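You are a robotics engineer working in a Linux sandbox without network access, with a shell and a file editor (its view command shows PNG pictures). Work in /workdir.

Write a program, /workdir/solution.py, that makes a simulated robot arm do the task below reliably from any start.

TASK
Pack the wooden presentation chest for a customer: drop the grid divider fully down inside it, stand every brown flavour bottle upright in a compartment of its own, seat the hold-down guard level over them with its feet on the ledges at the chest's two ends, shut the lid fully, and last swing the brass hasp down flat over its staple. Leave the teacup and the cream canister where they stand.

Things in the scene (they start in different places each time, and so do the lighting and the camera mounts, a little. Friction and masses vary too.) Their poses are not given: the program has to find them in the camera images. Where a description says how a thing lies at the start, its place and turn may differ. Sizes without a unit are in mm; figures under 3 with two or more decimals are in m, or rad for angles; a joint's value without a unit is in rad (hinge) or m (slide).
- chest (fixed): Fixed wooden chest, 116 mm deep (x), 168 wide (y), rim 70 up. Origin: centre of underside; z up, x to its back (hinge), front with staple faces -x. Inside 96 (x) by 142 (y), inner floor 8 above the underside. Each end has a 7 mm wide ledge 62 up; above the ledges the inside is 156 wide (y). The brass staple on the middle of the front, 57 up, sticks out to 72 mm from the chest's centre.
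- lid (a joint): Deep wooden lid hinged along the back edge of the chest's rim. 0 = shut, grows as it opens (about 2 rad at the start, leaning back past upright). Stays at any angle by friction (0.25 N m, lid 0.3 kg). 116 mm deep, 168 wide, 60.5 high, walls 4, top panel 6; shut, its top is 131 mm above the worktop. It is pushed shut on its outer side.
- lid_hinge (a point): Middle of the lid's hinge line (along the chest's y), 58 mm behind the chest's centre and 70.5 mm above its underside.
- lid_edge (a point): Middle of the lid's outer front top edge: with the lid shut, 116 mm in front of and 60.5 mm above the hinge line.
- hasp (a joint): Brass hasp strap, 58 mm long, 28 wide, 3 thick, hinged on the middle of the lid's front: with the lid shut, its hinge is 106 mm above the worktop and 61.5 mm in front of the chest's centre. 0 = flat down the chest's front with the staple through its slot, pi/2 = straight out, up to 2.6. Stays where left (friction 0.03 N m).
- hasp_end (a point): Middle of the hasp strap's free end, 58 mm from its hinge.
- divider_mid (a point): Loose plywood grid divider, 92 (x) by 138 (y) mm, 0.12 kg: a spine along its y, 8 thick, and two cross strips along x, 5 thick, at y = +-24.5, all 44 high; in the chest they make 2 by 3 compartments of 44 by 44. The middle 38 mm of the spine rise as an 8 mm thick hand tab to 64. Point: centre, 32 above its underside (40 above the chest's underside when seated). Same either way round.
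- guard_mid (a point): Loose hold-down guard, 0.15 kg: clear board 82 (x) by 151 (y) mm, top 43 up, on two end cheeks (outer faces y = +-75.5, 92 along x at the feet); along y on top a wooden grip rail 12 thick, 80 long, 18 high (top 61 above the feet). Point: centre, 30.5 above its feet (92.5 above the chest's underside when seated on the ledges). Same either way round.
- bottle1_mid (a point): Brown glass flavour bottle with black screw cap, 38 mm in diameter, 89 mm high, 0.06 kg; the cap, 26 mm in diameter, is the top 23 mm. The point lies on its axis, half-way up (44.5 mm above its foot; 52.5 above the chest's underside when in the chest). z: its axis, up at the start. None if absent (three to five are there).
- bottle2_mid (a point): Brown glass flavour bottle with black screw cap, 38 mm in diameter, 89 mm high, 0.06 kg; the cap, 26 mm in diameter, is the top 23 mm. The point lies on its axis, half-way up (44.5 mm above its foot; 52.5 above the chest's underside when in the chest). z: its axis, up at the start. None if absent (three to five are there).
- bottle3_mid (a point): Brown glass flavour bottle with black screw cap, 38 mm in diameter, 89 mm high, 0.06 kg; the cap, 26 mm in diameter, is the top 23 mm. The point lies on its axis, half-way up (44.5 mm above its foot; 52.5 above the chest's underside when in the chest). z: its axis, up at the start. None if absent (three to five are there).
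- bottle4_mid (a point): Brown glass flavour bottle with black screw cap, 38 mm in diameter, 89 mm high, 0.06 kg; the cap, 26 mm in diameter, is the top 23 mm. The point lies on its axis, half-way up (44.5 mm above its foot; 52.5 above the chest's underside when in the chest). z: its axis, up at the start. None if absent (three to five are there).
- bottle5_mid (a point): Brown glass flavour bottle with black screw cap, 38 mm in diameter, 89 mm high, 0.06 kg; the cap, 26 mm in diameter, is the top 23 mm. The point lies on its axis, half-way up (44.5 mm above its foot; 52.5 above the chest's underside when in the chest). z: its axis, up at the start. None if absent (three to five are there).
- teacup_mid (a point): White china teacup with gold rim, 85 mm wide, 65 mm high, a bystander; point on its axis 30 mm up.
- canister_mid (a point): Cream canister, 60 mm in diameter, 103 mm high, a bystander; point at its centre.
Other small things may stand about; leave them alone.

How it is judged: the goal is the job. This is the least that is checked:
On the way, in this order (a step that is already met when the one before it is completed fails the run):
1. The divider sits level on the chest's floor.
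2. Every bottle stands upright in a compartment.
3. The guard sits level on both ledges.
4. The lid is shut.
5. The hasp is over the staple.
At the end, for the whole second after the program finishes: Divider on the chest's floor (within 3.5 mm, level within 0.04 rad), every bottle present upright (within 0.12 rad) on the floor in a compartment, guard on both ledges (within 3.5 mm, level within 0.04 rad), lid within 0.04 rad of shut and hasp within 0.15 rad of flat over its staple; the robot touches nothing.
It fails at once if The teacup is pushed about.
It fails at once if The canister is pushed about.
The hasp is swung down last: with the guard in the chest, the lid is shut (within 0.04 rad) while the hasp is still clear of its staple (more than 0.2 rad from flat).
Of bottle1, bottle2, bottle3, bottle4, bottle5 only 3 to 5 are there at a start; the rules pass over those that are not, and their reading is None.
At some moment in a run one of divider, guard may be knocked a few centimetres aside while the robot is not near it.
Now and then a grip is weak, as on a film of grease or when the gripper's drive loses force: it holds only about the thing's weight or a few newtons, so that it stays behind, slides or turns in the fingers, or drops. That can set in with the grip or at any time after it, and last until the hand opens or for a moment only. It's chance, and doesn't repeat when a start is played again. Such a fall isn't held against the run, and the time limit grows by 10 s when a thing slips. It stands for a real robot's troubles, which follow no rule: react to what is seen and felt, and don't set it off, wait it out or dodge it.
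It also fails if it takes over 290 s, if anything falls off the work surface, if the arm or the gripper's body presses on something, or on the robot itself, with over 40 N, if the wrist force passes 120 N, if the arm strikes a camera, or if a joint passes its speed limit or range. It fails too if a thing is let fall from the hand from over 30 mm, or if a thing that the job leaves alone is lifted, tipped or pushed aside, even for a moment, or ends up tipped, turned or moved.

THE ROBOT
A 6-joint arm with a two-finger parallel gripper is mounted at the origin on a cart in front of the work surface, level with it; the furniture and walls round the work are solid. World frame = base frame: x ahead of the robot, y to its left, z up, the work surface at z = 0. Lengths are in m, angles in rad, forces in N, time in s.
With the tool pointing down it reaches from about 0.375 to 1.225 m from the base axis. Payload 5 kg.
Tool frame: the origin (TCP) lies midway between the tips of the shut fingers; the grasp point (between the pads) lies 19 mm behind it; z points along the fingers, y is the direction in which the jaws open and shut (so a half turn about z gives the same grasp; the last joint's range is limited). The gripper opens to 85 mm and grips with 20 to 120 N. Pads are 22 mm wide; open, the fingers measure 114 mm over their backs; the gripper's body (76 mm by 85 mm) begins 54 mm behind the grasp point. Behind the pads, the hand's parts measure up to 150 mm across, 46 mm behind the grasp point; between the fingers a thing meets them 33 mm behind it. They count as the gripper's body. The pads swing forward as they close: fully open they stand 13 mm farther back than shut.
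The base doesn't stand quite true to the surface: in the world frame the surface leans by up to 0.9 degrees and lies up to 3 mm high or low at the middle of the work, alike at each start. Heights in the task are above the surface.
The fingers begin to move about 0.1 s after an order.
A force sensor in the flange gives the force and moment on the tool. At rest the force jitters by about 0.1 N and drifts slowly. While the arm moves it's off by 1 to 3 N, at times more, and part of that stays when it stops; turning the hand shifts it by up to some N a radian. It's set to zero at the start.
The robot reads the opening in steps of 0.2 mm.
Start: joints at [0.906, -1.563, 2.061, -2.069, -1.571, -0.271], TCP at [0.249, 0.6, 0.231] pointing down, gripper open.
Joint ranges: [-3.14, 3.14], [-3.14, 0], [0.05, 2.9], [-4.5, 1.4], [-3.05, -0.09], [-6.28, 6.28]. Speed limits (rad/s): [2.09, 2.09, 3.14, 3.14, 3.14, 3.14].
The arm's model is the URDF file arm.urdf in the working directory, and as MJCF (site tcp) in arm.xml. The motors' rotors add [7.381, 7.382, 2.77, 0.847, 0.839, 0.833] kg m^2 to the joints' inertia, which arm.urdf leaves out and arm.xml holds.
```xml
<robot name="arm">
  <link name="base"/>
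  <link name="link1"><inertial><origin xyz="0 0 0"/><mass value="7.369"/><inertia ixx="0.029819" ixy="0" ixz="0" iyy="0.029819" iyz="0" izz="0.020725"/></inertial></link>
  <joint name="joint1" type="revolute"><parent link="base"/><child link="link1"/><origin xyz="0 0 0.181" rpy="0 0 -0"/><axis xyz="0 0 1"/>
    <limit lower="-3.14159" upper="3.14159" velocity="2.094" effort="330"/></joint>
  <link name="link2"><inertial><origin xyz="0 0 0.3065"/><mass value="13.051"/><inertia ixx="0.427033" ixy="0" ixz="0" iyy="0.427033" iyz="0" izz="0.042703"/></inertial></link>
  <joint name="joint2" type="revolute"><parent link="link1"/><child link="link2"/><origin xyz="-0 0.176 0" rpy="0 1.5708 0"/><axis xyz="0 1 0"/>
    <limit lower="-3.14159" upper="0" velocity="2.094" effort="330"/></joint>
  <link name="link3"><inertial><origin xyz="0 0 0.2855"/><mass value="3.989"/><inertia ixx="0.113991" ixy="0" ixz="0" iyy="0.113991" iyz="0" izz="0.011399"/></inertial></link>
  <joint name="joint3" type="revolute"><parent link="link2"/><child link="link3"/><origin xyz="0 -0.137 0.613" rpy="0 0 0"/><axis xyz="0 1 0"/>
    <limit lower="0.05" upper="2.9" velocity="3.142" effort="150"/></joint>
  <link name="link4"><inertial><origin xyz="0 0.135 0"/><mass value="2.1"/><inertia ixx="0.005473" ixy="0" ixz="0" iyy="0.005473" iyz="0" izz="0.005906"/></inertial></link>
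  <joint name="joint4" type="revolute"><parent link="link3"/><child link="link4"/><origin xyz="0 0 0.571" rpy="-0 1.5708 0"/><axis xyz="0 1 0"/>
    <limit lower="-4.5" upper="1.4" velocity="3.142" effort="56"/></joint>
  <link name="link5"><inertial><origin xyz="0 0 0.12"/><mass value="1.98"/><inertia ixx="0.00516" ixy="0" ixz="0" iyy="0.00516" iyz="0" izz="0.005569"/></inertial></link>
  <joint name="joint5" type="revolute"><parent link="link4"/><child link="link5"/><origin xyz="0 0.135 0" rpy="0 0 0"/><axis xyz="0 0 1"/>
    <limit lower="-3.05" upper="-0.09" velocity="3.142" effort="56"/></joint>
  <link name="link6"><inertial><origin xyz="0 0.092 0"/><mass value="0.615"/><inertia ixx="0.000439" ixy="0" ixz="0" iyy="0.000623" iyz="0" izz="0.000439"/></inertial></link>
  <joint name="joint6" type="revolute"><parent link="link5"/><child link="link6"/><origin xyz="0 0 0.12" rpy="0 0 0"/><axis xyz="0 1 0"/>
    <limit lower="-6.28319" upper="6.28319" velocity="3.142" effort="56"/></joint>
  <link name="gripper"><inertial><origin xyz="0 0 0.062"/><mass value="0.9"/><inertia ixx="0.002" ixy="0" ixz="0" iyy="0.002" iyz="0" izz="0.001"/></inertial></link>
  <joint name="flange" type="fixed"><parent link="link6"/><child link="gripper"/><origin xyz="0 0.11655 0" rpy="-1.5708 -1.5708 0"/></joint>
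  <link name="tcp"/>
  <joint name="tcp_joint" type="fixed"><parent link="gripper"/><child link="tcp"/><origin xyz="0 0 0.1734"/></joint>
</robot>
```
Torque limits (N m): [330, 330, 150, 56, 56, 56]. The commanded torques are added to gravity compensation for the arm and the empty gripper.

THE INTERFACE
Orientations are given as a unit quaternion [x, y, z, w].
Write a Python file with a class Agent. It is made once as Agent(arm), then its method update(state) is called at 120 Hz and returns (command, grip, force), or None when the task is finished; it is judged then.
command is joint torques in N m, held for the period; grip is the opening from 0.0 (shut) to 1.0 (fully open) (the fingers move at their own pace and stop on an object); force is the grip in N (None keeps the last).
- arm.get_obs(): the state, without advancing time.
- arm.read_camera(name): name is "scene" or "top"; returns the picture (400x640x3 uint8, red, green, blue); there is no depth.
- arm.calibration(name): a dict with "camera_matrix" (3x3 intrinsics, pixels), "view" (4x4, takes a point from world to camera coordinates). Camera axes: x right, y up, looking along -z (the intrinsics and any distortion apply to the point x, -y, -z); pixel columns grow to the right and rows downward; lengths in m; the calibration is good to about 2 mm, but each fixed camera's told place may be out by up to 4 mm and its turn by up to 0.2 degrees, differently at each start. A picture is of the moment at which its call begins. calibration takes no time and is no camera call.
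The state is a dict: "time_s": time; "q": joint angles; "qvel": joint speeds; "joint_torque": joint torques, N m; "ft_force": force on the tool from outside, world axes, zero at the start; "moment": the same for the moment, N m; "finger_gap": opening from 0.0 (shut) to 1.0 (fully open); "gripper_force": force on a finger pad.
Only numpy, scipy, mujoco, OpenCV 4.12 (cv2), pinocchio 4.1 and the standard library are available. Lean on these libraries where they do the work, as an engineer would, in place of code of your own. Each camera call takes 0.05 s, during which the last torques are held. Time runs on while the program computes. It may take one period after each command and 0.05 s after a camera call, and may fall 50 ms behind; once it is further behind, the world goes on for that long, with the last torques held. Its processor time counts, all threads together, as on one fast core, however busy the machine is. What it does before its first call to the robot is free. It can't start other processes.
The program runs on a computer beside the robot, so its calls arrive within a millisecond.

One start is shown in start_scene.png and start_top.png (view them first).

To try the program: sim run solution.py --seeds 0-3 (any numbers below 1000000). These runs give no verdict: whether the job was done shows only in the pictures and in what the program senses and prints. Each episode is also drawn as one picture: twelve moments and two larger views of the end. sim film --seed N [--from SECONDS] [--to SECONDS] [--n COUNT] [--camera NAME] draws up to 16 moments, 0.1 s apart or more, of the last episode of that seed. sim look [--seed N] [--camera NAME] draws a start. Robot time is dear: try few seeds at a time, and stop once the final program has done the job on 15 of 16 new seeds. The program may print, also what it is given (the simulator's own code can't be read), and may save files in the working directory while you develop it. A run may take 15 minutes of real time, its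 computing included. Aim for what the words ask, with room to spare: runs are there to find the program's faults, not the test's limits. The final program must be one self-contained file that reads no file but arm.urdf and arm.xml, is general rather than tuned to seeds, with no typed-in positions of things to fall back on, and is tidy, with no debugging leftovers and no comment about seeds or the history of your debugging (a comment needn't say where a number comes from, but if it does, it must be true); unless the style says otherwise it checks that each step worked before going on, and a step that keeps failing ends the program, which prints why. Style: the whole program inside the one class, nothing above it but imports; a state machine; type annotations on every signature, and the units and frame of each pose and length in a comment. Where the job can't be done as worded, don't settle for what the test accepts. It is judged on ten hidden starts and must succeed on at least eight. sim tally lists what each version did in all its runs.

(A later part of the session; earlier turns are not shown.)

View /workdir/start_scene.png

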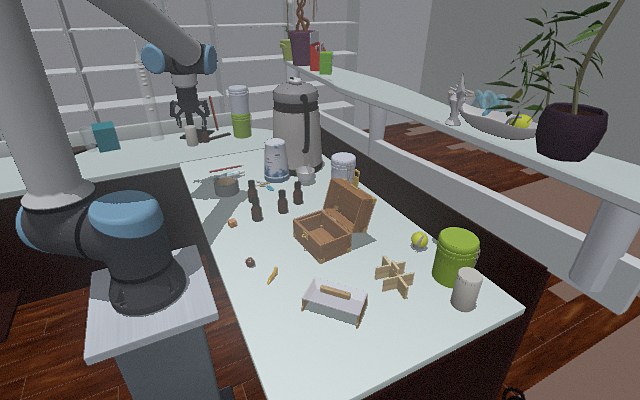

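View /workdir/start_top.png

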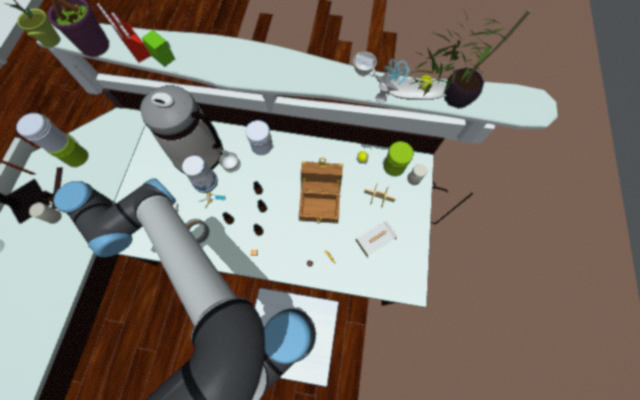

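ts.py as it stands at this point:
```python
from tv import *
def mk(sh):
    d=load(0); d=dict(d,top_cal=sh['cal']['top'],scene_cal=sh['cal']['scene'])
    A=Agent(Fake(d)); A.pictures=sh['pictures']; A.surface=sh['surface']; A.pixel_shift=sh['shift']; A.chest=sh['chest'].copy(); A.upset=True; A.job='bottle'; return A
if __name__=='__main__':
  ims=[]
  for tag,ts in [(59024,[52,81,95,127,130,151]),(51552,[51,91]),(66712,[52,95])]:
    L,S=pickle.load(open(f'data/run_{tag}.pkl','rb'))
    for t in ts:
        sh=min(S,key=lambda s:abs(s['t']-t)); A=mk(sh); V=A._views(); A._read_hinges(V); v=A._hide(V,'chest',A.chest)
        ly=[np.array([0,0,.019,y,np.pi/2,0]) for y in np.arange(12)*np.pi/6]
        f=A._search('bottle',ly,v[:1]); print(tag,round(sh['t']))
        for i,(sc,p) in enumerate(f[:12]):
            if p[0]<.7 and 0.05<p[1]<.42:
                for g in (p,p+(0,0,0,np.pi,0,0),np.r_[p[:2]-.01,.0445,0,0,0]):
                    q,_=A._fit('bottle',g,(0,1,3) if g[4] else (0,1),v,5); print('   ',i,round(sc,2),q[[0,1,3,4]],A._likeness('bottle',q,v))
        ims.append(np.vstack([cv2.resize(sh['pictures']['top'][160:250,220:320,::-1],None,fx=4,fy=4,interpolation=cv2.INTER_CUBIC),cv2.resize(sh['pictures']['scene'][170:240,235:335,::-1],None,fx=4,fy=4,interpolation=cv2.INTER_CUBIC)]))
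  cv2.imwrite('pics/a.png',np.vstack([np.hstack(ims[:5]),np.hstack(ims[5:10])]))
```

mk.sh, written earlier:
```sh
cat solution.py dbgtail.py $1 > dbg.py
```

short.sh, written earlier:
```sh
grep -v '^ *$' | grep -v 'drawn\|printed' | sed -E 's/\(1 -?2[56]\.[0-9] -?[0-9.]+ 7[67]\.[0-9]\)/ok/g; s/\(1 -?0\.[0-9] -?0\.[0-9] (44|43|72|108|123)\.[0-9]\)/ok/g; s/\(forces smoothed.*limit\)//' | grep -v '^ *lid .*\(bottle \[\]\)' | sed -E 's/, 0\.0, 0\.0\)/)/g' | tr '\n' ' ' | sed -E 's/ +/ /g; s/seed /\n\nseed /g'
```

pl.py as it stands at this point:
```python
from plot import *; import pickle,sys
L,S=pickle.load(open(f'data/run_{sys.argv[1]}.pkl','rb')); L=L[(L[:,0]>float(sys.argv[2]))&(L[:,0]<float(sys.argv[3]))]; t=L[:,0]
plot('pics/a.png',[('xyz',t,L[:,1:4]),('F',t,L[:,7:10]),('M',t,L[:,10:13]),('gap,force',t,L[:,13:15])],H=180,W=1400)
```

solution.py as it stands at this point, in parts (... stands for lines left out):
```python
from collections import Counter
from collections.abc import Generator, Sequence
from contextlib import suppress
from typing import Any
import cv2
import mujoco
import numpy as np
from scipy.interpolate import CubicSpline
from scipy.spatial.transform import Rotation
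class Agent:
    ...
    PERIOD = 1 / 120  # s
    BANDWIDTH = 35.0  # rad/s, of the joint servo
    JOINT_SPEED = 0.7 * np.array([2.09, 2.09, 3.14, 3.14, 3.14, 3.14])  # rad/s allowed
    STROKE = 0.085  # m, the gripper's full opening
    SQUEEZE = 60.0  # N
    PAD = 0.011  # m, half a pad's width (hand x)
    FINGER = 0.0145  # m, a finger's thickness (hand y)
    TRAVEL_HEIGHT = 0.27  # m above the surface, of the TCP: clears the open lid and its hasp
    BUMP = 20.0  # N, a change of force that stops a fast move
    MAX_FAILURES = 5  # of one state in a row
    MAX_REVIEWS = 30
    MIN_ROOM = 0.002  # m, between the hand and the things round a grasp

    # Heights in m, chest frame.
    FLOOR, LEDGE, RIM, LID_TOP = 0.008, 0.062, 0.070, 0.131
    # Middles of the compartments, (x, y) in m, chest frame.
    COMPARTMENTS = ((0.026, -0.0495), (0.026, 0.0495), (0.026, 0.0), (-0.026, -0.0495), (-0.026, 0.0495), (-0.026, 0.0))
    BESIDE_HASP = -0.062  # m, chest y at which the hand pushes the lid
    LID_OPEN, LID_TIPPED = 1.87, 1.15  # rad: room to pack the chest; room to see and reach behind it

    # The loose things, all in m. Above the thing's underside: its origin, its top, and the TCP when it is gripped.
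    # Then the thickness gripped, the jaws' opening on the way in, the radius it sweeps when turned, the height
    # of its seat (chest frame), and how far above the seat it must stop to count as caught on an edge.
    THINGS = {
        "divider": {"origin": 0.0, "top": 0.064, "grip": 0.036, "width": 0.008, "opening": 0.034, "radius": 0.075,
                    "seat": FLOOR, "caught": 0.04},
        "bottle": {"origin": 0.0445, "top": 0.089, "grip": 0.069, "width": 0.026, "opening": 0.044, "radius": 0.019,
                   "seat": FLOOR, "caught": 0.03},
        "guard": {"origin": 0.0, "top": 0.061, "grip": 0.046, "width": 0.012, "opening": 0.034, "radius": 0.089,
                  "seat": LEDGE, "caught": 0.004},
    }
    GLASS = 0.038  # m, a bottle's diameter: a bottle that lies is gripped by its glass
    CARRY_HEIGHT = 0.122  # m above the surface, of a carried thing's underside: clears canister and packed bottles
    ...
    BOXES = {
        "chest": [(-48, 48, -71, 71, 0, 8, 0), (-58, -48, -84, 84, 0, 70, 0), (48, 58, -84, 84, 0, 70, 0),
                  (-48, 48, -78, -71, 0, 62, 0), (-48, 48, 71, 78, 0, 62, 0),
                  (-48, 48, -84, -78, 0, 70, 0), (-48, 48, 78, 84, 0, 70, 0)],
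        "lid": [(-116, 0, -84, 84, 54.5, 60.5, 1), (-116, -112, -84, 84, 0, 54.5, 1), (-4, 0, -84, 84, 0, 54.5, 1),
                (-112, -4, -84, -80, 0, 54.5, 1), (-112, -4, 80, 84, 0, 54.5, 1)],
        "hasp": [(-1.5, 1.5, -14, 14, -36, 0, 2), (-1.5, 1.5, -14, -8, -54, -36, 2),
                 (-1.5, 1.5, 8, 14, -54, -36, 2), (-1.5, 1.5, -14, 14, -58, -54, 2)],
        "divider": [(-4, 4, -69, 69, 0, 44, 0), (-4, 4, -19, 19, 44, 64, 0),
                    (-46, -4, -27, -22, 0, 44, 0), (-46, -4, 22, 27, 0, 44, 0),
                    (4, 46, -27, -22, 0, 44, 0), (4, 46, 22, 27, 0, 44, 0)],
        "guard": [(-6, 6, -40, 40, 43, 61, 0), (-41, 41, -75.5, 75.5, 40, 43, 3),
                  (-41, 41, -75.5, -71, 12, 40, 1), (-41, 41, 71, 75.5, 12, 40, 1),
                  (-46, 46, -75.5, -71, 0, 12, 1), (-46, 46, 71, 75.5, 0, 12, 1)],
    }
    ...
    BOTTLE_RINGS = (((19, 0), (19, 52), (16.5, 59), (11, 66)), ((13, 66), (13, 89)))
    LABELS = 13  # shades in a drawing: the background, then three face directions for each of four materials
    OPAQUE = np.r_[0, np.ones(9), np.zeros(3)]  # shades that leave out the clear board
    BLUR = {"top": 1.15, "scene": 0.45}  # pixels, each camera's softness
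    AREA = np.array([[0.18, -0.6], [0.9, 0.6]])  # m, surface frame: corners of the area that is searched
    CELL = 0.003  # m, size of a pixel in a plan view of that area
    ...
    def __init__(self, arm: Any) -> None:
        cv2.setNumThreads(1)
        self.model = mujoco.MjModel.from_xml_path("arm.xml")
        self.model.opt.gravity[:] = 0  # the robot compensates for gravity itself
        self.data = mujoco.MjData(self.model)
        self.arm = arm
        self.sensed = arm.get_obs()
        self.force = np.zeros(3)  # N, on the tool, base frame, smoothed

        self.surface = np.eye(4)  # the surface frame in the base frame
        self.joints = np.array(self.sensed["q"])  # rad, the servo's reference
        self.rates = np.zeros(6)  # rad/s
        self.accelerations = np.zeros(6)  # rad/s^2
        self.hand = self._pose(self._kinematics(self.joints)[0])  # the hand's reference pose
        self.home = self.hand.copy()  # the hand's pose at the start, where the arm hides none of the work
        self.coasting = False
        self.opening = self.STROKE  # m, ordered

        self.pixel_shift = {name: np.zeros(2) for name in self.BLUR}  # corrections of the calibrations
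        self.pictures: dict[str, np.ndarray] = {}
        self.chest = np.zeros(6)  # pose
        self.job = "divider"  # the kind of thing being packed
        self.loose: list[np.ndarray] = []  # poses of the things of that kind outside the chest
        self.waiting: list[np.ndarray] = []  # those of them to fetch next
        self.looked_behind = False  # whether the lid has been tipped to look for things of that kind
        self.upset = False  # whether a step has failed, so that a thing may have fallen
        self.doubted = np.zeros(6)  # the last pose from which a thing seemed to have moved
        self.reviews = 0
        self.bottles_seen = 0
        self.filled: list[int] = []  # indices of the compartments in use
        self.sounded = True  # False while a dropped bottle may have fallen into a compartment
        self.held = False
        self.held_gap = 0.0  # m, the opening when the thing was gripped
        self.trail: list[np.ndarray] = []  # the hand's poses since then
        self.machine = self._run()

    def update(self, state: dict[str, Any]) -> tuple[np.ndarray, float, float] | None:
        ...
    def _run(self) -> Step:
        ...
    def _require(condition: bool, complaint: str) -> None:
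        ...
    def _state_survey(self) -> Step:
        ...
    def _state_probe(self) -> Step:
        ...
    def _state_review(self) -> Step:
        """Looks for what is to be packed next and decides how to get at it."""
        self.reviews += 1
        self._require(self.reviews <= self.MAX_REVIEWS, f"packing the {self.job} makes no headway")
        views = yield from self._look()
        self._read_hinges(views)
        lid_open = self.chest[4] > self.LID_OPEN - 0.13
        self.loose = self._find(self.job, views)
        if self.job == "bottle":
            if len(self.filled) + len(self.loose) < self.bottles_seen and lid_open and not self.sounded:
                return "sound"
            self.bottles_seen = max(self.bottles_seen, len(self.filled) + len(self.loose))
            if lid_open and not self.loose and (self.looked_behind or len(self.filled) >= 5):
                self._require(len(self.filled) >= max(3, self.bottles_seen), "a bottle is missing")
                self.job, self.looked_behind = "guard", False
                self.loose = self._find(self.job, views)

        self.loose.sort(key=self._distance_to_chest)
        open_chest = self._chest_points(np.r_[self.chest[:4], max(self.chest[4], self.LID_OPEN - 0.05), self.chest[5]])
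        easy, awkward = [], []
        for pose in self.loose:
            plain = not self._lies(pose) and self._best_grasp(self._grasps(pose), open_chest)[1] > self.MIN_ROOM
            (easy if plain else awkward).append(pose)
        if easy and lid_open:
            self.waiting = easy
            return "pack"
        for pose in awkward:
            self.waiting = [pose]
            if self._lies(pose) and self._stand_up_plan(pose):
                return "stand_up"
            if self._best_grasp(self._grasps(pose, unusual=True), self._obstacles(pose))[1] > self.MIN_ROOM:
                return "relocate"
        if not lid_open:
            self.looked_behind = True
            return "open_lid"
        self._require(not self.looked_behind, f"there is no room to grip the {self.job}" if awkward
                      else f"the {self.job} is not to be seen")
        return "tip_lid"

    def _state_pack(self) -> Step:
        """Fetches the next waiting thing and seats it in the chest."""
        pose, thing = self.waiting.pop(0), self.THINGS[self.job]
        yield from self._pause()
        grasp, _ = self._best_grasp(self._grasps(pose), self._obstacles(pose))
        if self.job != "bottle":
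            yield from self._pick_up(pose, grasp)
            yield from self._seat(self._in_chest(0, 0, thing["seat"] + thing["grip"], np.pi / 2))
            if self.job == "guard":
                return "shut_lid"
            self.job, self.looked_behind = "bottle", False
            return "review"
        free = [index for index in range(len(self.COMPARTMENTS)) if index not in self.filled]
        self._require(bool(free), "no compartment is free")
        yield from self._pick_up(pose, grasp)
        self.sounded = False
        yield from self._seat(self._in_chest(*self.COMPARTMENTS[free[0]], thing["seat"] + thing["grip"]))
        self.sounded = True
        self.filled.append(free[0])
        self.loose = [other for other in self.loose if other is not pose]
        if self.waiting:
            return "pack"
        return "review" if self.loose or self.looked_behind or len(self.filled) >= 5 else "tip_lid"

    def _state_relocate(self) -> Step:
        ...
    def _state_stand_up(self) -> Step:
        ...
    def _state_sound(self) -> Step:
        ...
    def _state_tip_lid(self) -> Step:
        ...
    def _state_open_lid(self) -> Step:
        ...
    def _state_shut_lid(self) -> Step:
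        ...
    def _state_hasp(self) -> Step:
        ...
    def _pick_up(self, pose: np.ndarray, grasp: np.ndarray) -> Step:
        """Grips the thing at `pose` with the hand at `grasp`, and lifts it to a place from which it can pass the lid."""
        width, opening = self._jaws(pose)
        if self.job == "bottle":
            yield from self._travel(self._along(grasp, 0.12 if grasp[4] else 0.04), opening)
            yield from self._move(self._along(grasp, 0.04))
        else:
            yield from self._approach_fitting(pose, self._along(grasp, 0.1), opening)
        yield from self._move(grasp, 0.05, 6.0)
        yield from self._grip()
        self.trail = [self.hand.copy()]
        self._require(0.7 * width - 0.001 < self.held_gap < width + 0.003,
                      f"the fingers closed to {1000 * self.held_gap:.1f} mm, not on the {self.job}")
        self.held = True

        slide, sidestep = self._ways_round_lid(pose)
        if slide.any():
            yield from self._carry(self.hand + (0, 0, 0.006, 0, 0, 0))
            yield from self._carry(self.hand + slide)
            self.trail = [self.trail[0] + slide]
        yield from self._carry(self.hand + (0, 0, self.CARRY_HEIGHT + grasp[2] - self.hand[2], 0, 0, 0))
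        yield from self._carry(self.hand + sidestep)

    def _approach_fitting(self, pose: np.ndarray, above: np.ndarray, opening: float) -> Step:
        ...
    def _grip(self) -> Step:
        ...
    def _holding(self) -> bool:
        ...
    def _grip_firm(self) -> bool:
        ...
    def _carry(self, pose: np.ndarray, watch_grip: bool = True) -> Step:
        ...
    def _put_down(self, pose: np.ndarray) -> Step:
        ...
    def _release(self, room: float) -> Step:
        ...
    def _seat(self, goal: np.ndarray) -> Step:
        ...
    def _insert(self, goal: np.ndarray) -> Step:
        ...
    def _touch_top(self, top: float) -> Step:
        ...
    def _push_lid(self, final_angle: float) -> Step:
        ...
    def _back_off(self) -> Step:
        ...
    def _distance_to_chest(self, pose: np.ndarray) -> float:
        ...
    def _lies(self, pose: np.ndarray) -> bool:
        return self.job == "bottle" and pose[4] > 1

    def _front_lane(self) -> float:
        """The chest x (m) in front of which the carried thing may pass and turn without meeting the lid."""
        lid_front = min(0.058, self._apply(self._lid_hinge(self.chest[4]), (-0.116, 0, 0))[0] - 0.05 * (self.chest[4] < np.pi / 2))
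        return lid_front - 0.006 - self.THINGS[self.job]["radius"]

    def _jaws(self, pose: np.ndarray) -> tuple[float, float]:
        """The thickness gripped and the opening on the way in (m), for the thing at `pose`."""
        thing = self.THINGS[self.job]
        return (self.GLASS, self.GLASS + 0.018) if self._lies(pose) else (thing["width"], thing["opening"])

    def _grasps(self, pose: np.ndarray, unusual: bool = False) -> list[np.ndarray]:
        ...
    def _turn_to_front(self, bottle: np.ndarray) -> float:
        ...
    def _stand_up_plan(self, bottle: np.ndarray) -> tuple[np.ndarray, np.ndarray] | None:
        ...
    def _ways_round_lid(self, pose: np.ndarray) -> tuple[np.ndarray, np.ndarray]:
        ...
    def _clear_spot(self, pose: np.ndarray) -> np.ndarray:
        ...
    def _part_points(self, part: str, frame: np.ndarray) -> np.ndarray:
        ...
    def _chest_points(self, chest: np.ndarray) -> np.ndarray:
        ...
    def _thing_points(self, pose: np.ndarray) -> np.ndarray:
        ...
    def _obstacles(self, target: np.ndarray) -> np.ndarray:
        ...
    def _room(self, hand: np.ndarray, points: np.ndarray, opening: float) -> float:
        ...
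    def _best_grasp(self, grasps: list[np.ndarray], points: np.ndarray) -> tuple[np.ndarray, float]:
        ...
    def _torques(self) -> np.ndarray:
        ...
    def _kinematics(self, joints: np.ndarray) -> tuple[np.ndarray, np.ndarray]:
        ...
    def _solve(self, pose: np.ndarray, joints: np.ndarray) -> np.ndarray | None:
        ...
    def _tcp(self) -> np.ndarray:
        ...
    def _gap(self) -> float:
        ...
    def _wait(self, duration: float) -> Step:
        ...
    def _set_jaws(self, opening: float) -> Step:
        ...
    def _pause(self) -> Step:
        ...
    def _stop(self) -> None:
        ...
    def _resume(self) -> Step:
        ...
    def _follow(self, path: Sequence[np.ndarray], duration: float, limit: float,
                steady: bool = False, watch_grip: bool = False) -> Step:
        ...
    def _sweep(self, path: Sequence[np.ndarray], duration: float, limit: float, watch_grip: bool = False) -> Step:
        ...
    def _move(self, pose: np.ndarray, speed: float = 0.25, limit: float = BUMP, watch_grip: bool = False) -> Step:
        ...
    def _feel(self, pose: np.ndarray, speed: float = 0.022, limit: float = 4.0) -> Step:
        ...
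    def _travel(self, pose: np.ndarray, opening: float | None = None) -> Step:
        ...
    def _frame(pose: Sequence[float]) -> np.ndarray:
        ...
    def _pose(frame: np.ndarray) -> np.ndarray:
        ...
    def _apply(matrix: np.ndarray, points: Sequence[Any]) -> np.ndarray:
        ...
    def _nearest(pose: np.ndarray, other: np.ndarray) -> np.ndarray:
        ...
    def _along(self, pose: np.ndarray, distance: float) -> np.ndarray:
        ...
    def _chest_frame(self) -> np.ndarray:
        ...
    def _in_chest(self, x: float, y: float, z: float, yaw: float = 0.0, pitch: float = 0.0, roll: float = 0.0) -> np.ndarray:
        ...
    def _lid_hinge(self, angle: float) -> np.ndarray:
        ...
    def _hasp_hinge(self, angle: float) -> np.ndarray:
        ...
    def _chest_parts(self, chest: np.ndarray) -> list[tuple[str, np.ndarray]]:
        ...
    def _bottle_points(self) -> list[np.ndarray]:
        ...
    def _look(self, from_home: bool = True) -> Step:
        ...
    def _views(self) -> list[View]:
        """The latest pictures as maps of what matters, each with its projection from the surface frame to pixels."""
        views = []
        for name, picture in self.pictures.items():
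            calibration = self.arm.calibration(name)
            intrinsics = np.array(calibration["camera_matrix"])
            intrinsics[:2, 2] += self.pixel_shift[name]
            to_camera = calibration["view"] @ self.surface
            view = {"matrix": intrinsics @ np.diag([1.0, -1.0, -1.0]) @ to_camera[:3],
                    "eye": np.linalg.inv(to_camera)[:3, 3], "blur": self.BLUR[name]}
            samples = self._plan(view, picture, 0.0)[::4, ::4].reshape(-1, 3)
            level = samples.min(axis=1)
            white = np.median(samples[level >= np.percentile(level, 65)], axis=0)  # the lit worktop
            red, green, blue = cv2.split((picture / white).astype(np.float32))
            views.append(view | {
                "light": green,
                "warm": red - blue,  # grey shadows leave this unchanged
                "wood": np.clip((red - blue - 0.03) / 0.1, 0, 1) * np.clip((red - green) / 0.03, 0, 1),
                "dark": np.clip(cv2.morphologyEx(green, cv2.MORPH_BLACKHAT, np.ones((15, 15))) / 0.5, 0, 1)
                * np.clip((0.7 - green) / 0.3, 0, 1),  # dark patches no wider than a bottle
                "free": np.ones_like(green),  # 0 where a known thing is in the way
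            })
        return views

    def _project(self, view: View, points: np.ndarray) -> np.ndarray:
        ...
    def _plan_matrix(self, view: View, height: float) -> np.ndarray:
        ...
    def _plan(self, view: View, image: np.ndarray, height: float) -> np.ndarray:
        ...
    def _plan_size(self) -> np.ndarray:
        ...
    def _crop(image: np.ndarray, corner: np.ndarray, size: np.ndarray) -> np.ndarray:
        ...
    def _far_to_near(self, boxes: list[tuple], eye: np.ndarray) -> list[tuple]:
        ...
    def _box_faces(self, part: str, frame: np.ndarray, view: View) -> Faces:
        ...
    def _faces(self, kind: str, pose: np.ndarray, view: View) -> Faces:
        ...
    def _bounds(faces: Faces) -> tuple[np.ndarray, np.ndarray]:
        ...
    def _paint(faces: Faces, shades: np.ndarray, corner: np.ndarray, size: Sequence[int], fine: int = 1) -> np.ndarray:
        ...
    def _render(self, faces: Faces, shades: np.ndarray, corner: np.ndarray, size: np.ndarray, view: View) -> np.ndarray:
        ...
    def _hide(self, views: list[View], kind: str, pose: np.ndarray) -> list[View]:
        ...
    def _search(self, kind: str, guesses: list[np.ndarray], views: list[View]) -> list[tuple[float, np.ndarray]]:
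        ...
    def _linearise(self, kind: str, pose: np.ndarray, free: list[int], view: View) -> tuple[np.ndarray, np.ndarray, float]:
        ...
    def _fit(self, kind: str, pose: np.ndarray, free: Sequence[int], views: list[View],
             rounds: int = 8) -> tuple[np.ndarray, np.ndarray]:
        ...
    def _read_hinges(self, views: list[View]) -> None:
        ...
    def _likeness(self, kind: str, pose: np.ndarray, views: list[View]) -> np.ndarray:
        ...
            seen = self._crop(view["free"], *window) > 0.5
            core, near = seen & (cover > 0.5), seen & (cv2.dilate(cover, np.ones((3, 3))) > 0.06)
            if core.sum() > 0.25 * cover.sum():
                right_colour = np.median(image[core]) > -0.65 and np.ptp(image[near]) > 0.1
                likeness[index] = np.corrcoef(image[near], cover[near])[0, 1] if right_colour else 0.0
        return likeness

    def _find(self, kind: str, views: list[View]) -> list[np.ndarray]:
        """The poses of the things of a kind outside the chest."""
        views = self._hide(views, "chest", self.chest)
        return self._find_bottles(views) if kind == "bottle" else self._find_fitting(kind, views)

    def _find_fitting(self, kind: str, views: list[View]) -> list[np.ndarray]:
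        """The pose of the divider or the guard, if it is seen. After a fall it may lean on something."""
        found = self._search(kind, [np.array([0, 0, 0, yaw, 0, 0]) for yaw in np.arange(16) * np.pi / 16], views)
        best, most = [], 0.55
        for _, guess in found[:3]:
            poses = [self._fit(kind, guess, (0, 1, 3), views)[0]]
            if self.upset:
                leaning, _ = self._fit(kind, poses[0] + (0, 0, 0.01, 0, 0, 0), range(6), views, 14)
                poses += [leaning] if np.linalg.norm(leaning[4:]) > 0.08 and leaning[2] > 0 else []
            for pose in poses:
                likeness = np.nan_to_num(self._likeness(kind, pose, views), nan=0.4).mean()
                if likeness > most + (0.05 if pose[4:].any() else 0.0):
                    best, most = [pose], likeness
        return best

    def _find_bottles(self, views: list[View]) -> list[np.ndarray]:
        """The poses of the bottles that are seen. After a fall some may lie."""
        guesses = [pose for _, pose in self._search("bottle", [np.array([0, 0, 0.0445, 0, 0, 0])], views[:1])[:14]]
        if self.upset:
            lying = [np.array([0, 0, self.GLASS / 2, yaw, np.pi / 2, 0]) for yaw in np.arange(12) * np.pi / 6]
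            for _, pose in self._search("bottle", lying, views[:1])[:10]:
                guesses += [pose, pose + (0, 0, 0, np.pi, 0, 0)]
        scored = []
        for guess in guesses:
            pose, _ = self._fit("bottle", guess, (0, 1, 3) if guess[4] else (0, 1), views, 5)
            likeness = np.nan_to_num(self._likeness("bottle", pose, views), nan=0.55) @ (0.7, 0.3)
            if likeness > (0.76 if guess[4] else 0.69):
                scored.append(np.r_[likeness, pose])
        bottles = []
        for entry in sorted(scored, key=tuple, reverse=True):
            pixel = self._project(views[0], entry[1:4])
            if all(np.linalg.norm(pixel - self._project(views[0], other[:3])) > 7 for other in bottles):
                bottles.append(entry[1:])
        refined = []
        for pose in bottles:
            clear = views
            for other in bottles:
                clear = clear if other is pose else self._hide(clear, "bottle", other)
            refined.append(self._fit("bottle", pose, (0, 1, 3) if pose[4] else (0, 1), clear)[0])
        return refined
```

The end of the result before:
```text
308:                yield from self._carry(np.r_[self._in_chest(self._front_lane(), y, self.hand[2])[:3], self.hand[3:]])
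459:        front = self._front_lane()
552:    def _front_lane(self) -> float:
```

```bash
cd /workdir; python3 - <<'E'
s=open('solution.py').read()
i=s.index("        lid_front = min(0.058"); j=s.index("    def _jaws(self")
s=s[:i]+'''        radius = self.THINGS[self.job]["radius"]
        return 0.052 - radius if self.chest[4] > np.pi / 2 else -max(radius, 0.07)

'''+s[j:]
open('solution.py','w').write(s)
E
sh mk.sh; time sim run dbg.py --seeds 18,227,22,137 2>&1 | sh short.sh
```

```text


seed 18: ran (139.14 s, 4.04 s of it while the program computed) peaks : {'wrist_N': 17.38, 'joint_speed': 0.69} [0.0] survey [0.2] probe [16.3] review lid [1.94 1.7 ] divider [(0.494, -0.21, 1.349, 0.0)] [19.1] pack ok ok [35.8] review lid [1.94 1.7 ] bottle [(0.553, 0.349), (0.433, 0.261), (0.646, 0.287), (0.427, 0.36), (0.525, 0.21)] [38.4] pack ok [50.0] pack ok [60.3] pack ok [71.7] pack ok [84.0] pack ok [96.0] review lid [1.94 1.7 ] guard [(0.48, -0.335, 1.237, 0.0)] [98.5] pack ok ok [114.5] shut_lid (1 -20.9 -62.0 131.0) [126.7] hasp (1 -73.3 0.0 76.7) Chest packed with 5 bottles and fastened after 137.5 s. tag 79832 end [-0.0199 0.0464] 

seed 227: ran (187.94 s, 6.68 s of it while the program computed) peaks : {'wrist_N': 15.7, 'joint_speed': 0.69} [0.0] survey [0.2] probe [16.1] review lid [1.96 1.49] divider [(0.595, -0.215, 2.063, 0.0)] [19.7] tip_lid [27.9] review lid [1.19 2.01] divider [(0.595, -0.215, 2.06, 0.0)] [30.7] relocate lid [1.19 2.01] guard [(0.416, -0.347, 1.834, 0.0)] (1 223.2 175.1 36.1) [49.6] review lid [1.19 2.01] divider [(0.645, 0.058, 2.055, 0.0)] [52.3] open_lid [58.5] review lid [1.85 1.53] divider [(0.646, 0.058, 2.056, 0.0)] [61.5] pack ok ok [77.6] review lid [1.87 1.51] bottle [(0.495, 0.234), (0.632, 0.234), (0.339, 0.351), (0.425, 0.203), (0.437, 0.298)] [80.8] pack ok [92.9] pack ok [105.0] pack ok [118.3] pack ok [131.2] pack ok [144.1] review lid [1.87 1.5 ] guard [(0.459, -0.331, 1.841, 0.0)] [147.0] pack ok ok [161.0] shut_lid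 (1 -20.9 -62.1 130.9) [174.1] hasp (1 -73.3 0.1 76.9) Chest packed with 5 bottles and fastened after 186.4 s. tag 74114 end [-0.0082 0.0003] 

seed 22: ran (146.85 s, 4.07 s of it while the program computed) peaks : {'wrist_N': 14.72, 'joint_speed': 0.69} [0.0] survey [0.2] probe [16.3] review lid [1.9 1.92] divider [(0.435, -0.265, 3.003, 0.0)] [19.7] pack ok ok [35.2] review lid [1.9 1.91] bottle [(0.364, 0.24), (0.463, 0.345), (0.524, 0.182), (0.541, 0.298)] [38.3] pack (0 26.1 -49.5 73.1) (1 26.0 -49.5 97.1) [51.6] pack ok [63.9] pack ok [76.2] pack ok [89.4] tip_lid [96.3] review [99.0] open_lid [104.7] review lid [1.87 1.91] guard [(0.612, -0.272, 1.66, 0.0)] [107.6] pack ok ok [121.2] shut_lid (1 -21.0 -62.1 131.0) [134.1] hasp (1 -73.3 0.1 76.8) Chest packed with 4 bottles and fastened after 145.3 s. tag 93335 end [-0.01 0.0047] 

seed 137: ran (148.02 s, 4.0 s of it while the program computed) peaks : {'wrist_N': 14.4, 'joint_speed': 0.69} [0.0] survey [0.2] probe [16.0] review lid [1.9 1.6] divider [(0.479, -0.313, 2.034, 0.0)] [19.6] pack ok ok [34.8] review lid [1.9 1.6] bottle [(0.399, 0.265), (0.674, 0.164), (0.583, 0.295), (0.466, 0.299), (0.541, 0.361)] [38.0] pack ok [51.1] pack ok [63.6] pack ok [76.7] pack ok [89.9] pack (0 -25.9 49.4 73.1) (1 -25.9 49.4 97.0) [104.7] review lid [1.9 1.6] guard [(0.614, -0.327, 3.065, 0.0)] [107.7] pack ok ok [122.0] shut_lid (1 -21.0 -62.1 131.0) [135.1] hasp (1 -73.3 0.1 76.8) Chest packed with 5 bottles and fastened after 146.5 s. tag 64349 end [-0.0091 0.0028] 4 run 

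real	3m37.185s
user	0m0.049s
sys	0m0.027s
```

```bash
cd /workdir; cat > tp.py <<'E'
from ts import *
import glob,os
ims=[]
for f in sorted(glob.glob('data/run_*.pkl'),key=os.path.getmtime)[-14:]:
    L,S=pickle.load(open(f,'rb'))
    R=[s for s in S if s['st']=='review']; G=[s for s in S if s['st']=='shut_lid']
    for kind,sh,z in [('divider',R[1] if len(R)>1 else None,.008),('guard',G[0] if G else None,.062)]:
        if sh is None: continue
        A=mk(sh); V=A._views(); A._read_hinges(V); W=[]
        for v in V:
            red=v['red']; green=v['light']; blue=red-v['warm']
            ratio=cv2.GaussianBlur(green,(0,0),.6)/np.maximum(cv2.GaussianBlur(red,(0,0),.6),.05)
            body=(A._hide([v],'chest',A.chest)[0]['free']==0)&(v['wood']>.5)
            pale=v['wood']*np.clip((ratio-np.percentile(ratio[body],40)-.05)/.08,0,1)
            W.append(v|{'wood':pale,'warm':.25*pale})
        f3=A._search(kind,[np.array([0,0,z,y,0,0]) for y in np.arange(16)*np.pi/16],W)
        out=[]
        for sc,g in [x for x in f3 if np.linalg.norm(x[1][:2]-A.chest[:2])<.17][:2]:
            p,q=A._fit(kind,g,range(6),W,12); e=A._pose(np.linalg.inv(A._chest_frame())@A._frame(p)); e[3]=(e[3]+np.pi/2)%np.pi-np.pi/2
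            out.append(f'{sc:.2f} {e[:3]*1e3} {e[3:].round(2)} {A._likeness(kind,p,W).round(2)}')
        print(f[9:-4],kind,*out,sep=' | ')
        c=[A._project(v,A.chest[:3]+(0,0,.07)).astype(int) for v in V]
        ims.append(np.vstack([cv2.resize((w['wood'][k[1]-45:k[1]+45,k[0]-45:k[0]+45]*255).astype(np.uint8),None,fx=2,fy=2) for w,k in zip(W,c)]))
cv2.imwrite('pics/a.png',np.vstack([np.hstack(ims[:9]),np.hstack(ims[9:18])]))
E
sed -i 's/                "light": green,/                "light": green, "red": red,/' solution.py; OMP_NUM_THREADS=1 python3 tp.py
```

View /workdir/pics/a.png

```text
115638 | divider
115638 | guard | 0.20 [-3.365 61.911 59.985] [-1.55  0.24  0.05] [ 0.51 -0.25]
51552 | divider | 0.49 [5.966 0.615 4.978] [-0.   -0.08 -0.02] [0.84 0.44] | 0.29 [-16.223  27.731  12.156] [ 1.54 -0.1  -0.27] [0.29 0.29]
59024 | divider
59024 | guard | 0.22 [-45.737  -0.428  61.689] [-0.03 -0.05 -0.1 ] [0.24 0.28] | 0.22 [-15.116 -45.353  64.948] [1.57 0.13 0.14] [0.05 0.11]
66712 | divider | 0.56 [ 1.487 -1.519 10.466] [-0.01 -0.02 -0.03] [0.74 0.53]
66712 | guard | 0.58 [ 0.14  -0.283 63.237] [-0.04 -0.01  0.05] [0.62 0.79] | 0.35 [-47.61    5.739  64.074] [-0.01  0.13 -0.04] [0.27 0.32]
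83181 | divider | 0.63 [ 3.955 -1.929 10.557] [-0.    0.06  0.09] [0.84 0.61] | 0.28 [ 3.061 88.537  7.276] [ 0.67 -0.08  0.02] [-0.   -0.04]
83181 | guard | 0.45 [-1.944  3.789 59.504] [-0.02 -0.06  0.04] [0.63 0.67] | 0.29 [-41.036  -0.319  60.54 ] [ 0.18  0.07 -0.06] [0.3 0.4]
61484 | divider | 0.45 [ 0.276 -3.946 10.756] [-0.02 -0.04 -0.03] [0.65 0.52]
61484 | guard | 0.27 [ 1.023  6.147 61.141] [ 0.   -0.   -0.04] [0.13 0.62] | 0.21 [  -9.145 -119.265   59.958] [ 1.54  0.12 -0.04] [-0.02  0.45]
62938 | divider | 0.64 [-1.963 -3.133 10.041] [ 0.01  0.05 -0.02] [0.85 0.51] | 0.24 [ 24.035 -61.885 -10.464] [ 0.04 -0.25 -0.27] [ 0.36 -0.13]
62938 | guard | 0.62 [-2.013 -2.147 65.763] [-0.01 -0.01 -0.02] [0.73 0.83] | 0.26 [-48.022   2.4    61.1  ] [ 0.13 -0.03  0.02] [0.55 0.28]
86992 | divider | 0.65 [ 2.496 -1.001  9.844] [-0.01 -0.01  0.11] [0.85 0.57]
86992 | guard | 0.54 [ 2.381  2.959 59.611] [-0.01  0.02 -0.03] [0.66 0.64] | 0.22 [48.09  -3.335 61.413] [ 0.01 -0.   -0.03] [ 0.22 -0.03]
48731 | divider
48731 | guard
103978 | divider | 0.54 [3.669 0.012 5.503] [-0.   -0.05  0.  ] [0.79 0.45]
103978 | guard | 0.46 [ 1.45   4.208 60.778] [-0.01  0.01 -0.04] [0.71 0.73] | 0.28 [24.806  4.821 56.876] [-0.07 -0.13  0.06] [0.31 0.34]
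79832 | divider | 0.32 [ 3.23  -3.773  8.822] [-0.01  0.13  0.04] [0.68 0.42] | 0.22 [-22.394  25.15    0.709] [-1.46 -0.14 -0.08] [0.37 0.28]
79832 | guard | 0.40 [ 1.548 -2.606 69.606] [-0.02  0.05  0.02] [0.59 0.59] | 0.23 [19.166  2.212 59.032] [-0.04 -0.23  0.08] [0.33 0.32]
93335 | divider | 0.51 [ 1.206 -2.425 11.4  ] [ 0.    0.02 -0.05] [0.76 0.46] | 0.23 [  0.12  -53.626   8.667] [-0.32  0.12  0.29] [ 0.3  -0.03]
93335 | guard | 0.42 [ 0.523 -5.008 65.884] [-0.01 -0.03  0.02] [0.66 0.41] | 0.25 [-45.196  38.177  65.037] [-0.04 -0.12 -0.03] [0.57 0.18]
64349 | divider | 0.65 [2.79  1.039 9.016] [ 0.   -0.01 -0.02] [0.79 0.56]
64349 | guard | 0.59 [ 4.214  3.211 65.875] [ 0.   -0.08  0.03] [0.56 0.82] | 0.29 [45.893 21.5   46.814] [0.02 0.1  0.03] [0.24 0.28]
74114 | divider
74114 | guard | 0.23 [-1.68  -5.566 66.269] [-0.01 -0.01  0.03] [-0.03  0.63]
```

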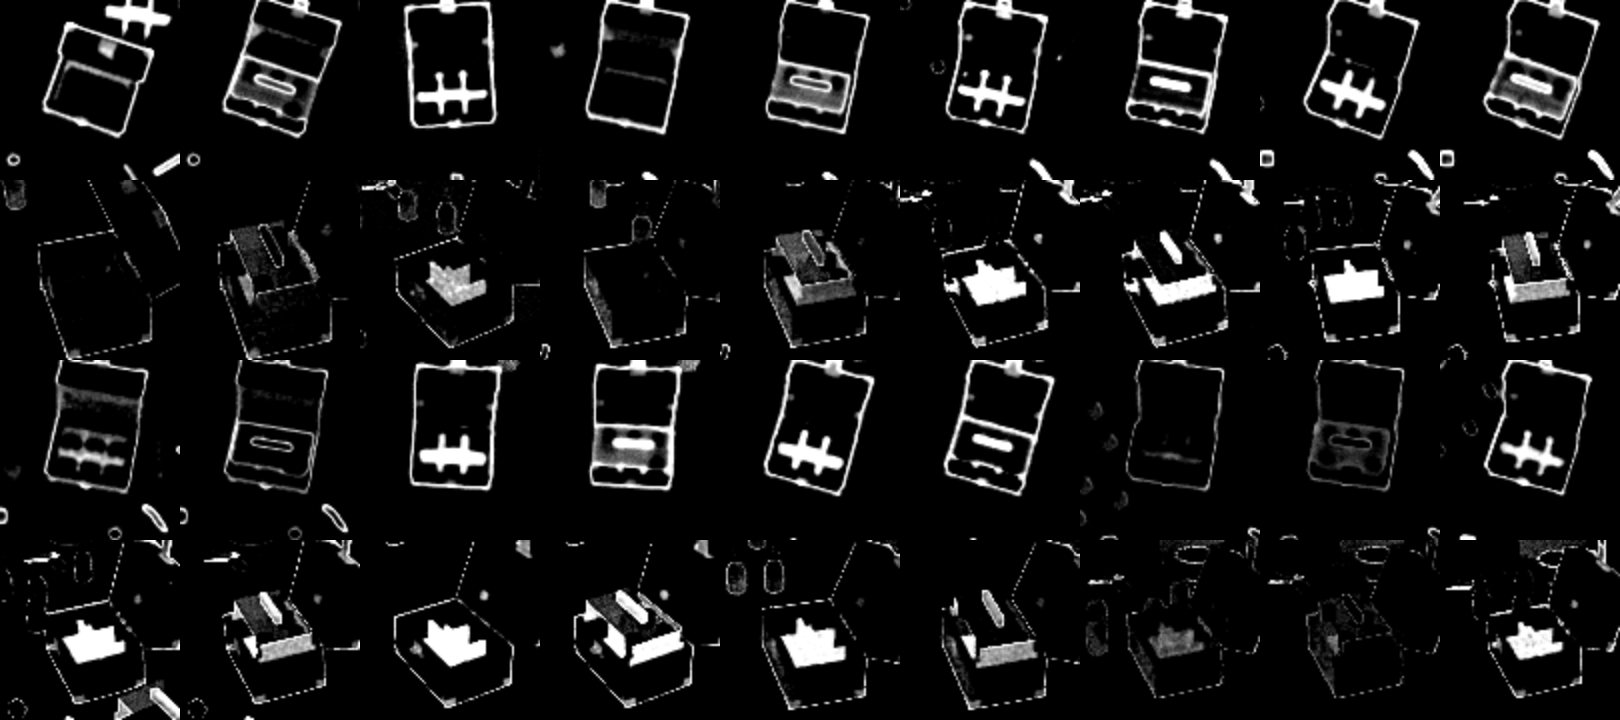

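```bash
cd /workdir; python3 - <<'E'
s=open('solution.py').read()
def rep(a,b,n=1):
    global s
    assert s.count(a)==n,a
    s=s.replace(a,b)
def between(a,b,new):
    global s
    i=s.index(a); j=s.index(b,i) if b else len(s)
    s=s[:i]+new+s[j:]
rep('"light": green, "red": red,','"light": green,')
rep("        self.sounded = True  # False while a dropped bottle may have fallen into a compartment\n","        self.astray = False  # whether a thing that left for the chest may have fallen on or into it\n")
rep("and lid_open and not self.sounded:","and lid_open and self.astray:")
rep('''        self.sounded = True
        top =''','''        self.astray = False
        top =''')
between('''        if self.job != "bottle":
            yield from self._pick_up''','''        self.loose = [other''','''        if self.job == "bottle":
            free = [index for index in range(len(self.COMPARTMENTS)) if index not in self.filled]
            self._require(bool(free), "no compartment is free")
            goal = self._in_chest(*self.COMPARTMENTS[free[0]], thing["seat"] + thing["grip"])
        else:
            goal = self._in_chest(0, 0, thing["seat"] + thing["grip"], np.pi / 2)
        yield from self._pick_up(pose, grasp)
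        self.astray = True
        yield from self._seat(goal)
        self.astray = False
        if self.job == "guard":
            return "shut_lid"
        if self.job == "divider":
            self.job, self.looked_behind = "bottle", False
            return "review"
        self.filled.append(free[0])
''')
rep("((0.026, -0.0495), (0.026, 0.0495), (0.026, 0.0), (-0.026, -0.0495), (-0.026, 0.0495), (-0.026, 0.0))","((0.026, 0.0), (-0.026, 0.0), (0.026, 0.0495), (-0.026, 0.0495), (0.026, -0.0495), (-0.026, -0.0495))")
between('    def _find(self','    def _find_bottles','''    def _find(self, kind: str, views: list[View]) -> list[np.ndarray]:
        """The poses of the things of a kind that are still to be packed."""
        outside = self._hide(views, "chest", self.chest)
        if kind == "bottle":
            return self._find_bottles(outside)
        found = self._find_fitting(kind, outside, 0.0)
        if not found and self.astray and kind == self.job:
            found = self._find_fitting(kind, [self._pale_wood(view) for view in views], self.RIM)
        return found

    def _pale_wood(self, view: View) -> View:
        """A view in which only wood that is paler than the chest's counts as wood."""
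        green, red = (cv2.GaussianBlur(view[name], (0, 0), 0.6) for name in ("light", "red"))
        paleness = green / np.maximum(red, 0.05)
        chest = (self._hide([view], "chest", self.chest)[0]["free"] == 0) & (view["wood"] > 0.5)
        pale = view["wood"] * np.clip((paleness - np.percentile(paleness[chest], 40) - 0.035) / 0.07, 0, 1)
        return view | {"wood": pale, "warm": 0.25 * pale}

    def _find_fitting(self, kind: str, views: list[View], level: float) -> list[np.ndarray]:
        """The pose of the divider or the guard, if it is seen standing at height `level` (m) or leaning after a fall."""
        found = self._search(kind, [np.array([0, 0, level, yaw, 0, 0]) for yaw in np.arange(16) * np.pi / 16], views)
        best, most = [], 0.45 if level else 0.55
        for _, guess in found[:6 if level else 3]:
            poses = [self._fit(kind, guess, (0, 1, 3), views)[0]]
            if self.upset:
                leaning, _ = self._fit(kind, poses[0] + (0, 0, 0.01, 0, 0, 0), range(6), views, 14)
                if leaning[2] > 0 and (level or np.linalg.norm(leaning[4:]) > 0.08):
                    poses.append(leaning)
            for pose in poses:
                likeness = np.nan_to_num(self._likeness(kind, pose, views), nan=0.4).mean()
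                if likeness > most + (0.05 if pose[4:].any() else 0.0):
                    best, most = [pose], likeness
        return best

''')
rep('''                "light": green,
''','''                "light": green,
                "red": red,
''')
open('solution.py','w').write(s)
E
cat > inj2.py <<'E'
Dbg=Agent
class Agent(Dbg):
    done=set()
    def _seat(s,goal):
        key=s.job+str(len(s.filled) if s.job=='bottle' else '')
        if key in ('divider','guard','bottle1') and key not in s.done:
            s.done.add(key); g=s._nearest(goal,s.hand); grip=s.THINGS[s.job]['grip']; k=int(s.tag)%2
            print('INJECT drop',key,k)
            yield from s._move(np.r_[s._in_chest(s._front_lane(),s._apply(np.linalg.inv(s._chest_frame()),s.hand[:3])[1],s.hand[2])[:3],s.hand[3:]])
            if s.job=='bottle':
                p=np.r_[s._in_chest(-.026,-.0495,s.hand[2])[:3],g[3:]]; yield from s._move(p); p[2]=.008+grip+.02; yield from s._move(p)
            else:
                p=np.r_[s._in_chest(-.035,-.03*k,s.hand[2])[:3],g[3]+.25*k,0,0]; yield from s._move(p); p[2]=.085+grip; yield from s._move(p)
            yield from s._release(.01); yield from s._wait(.4)
            raise RuntimeError('injected')
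        return (yield from super()._seat(goal))
E
sh mk.sh inj2.py; time sim run dbg.py --seeds 8,9,15 2>&1 | sh short.sh
```

```text


seed 8: ran (108.62 s, 27.07 s of it while the program computed) peaks : {'wrist_N': 15.98, 'joint_speed': 0.69} [0.0] survey [0.2] probe [17.0] review lid [1.93 1.54] divider [(0.459, -0.279, 2.824, 0.0)] [20.2] pack 27.9 s, pack: the grip on the divider weakened (1 -17.0 -274.0 42.4) [30.6] review lid [1.93 1.54] divider [(0.46, -0.279, 2.824, 0.0)] [34.2] pack 42.2 s, pack: the grip on the divider weakened (0 -16.6 -274.1 33.0) [44.1] review lid [1.93 1.54] divider [(0.46, -0.279, 2.826, 0.0)] [47.7] pack INJECT drop divider 0 58.4 s, pack: injected [59.2] review lid [1.93 1.54] divider [] [61.9] tip_lid [72.5] review lid [1.18 1.52] divider [] [75.1] open_lid [83.4] review lid [1.86 1.53] divider [] 86.1 s, review: the divider is not to be seen [90.3] review lid [1.86 1.51] divider [] 90.5 s, review: the divider is not to be seen [94.8] review lid [1.86 1.53] divider [] 94.9 s, review: the divider is not to be seen [99.2] review lid [1.86 1.5 ] divider [] 99.4 s, review: the divider is not to be seen [103.3] review lid [1.86 1.53] divider [] 103.5 s, review: the divider is not to be seen Giving up: 'review' failed 5 times running, last because the divider is not to be seen. tag 51552 end [1.8594 1.5331] 

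seed 9: ran (75.98 s, 20.09 s of it while the program computed) peaks : {'wrist_N': 12.81, 'joint_speed': 0.66} [0.0] survey [0.2] probe [17.4] review lid [1.93 1.82] divider [(0.485, -0.245, 0.24, 0.0)] [20.5] pack INJECT drop divider 0 30.8 s, pack: injected [31.6] review lid [1.96 1.82] divider [] [34.2] tip_lid [44.1] review lid [1.19 1.87] divider [(0.467, -0.002, 0.254, 0.0)] [46.5] open_lid [53.8] review lid [1.88 1.86] divider [] 56.4 s, review: the divider is not to be seen [59.7] review lid [1.88 1.85] divider [] 59.9 s, review: the divider is not to be seen [63.4] review lid [1.88 1.85] divider [] 63.6 s, review: the divider is not to be seen [67.1] review lid [1.88 1.85] divider [] 67.3 s, review: the divider is not to be seen [71.0] review lid [1.88 1.85] divider [] 71.2 s, review: the divider is not to be seen Giving up: 'review' failed 5 times running, last because the divider is not to be seen. tag 89408 end [1.8805 1.8531] 

seed 15: ran (198.24 s, 11.53 s of it while the program computed) peaks : {'wrist_N': 15.78, 'joint_speed': 0.68} [0.0] survey [0.2] probe [16.8] review lid [1.9 1.4] divider [(0.539, -0.214, 2.414, 0.0)] [19.8] pack 27.0 s, pack: the grip on the divider weakened (0 110.1 -217.5 33.1) [29.2] review lid [1.9 1.4] divider [(0.539, -0.215, 2.417, 0.0)] [32.6] pack INJECT drop divider 1 43.6 s, pack: injected [44.4] review lid [1.9 1.4] divider [(0.435, 0.0, 0.047, 0.0)] [47.1] pack ok ok [61.5] review lid [1.9 1.4] bottle [(0.358, 0.281), (0.519, 0.35), (0.649, 0.154)] [64.4] pack ok [76.3] pack INJECT drop bottle1 1 84.9 s, pack: injected [85.7] review lid [1.9 1.4] bottle [(0.519, 0.35)] [88.5] sound (0 -26.0 0.0 91.0) (0 26.0 49.5 91.0) (0 -26.0 49.5 91.0) (0 26.0 -49.5 91.0) (1 -25.9 -49.5 97.0) [111.5] review lid [1.9 1.4] bottle [(0.519, 0.35)] [114.2] pack ok [126.3] tip_lid [133.4] review [135.9] open_lid [141.6] review lid [1.87 1.36] guard [(0.455, -0.383, 1.503, 0.0)] [144.4] pack INJECT drop guard 1 157.0 s, pack: injected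 [157.8] review lid [1.86 1.39] guard [(0.345, -0.033, 0.431, 0.0)] [160.4] pack ok ok [173.1] shut_lid (1 -20.9 -62.1 131.0) [185.5] hasp (1 -73.3 0.0 76.7) Chest packed with 3 bottles and fastened after 196.6 s. tag 86247 end [-0.0162 0.0109] 3 run 

real	4m54.534s
user	0m0.059s
sys	0m0.021s
```

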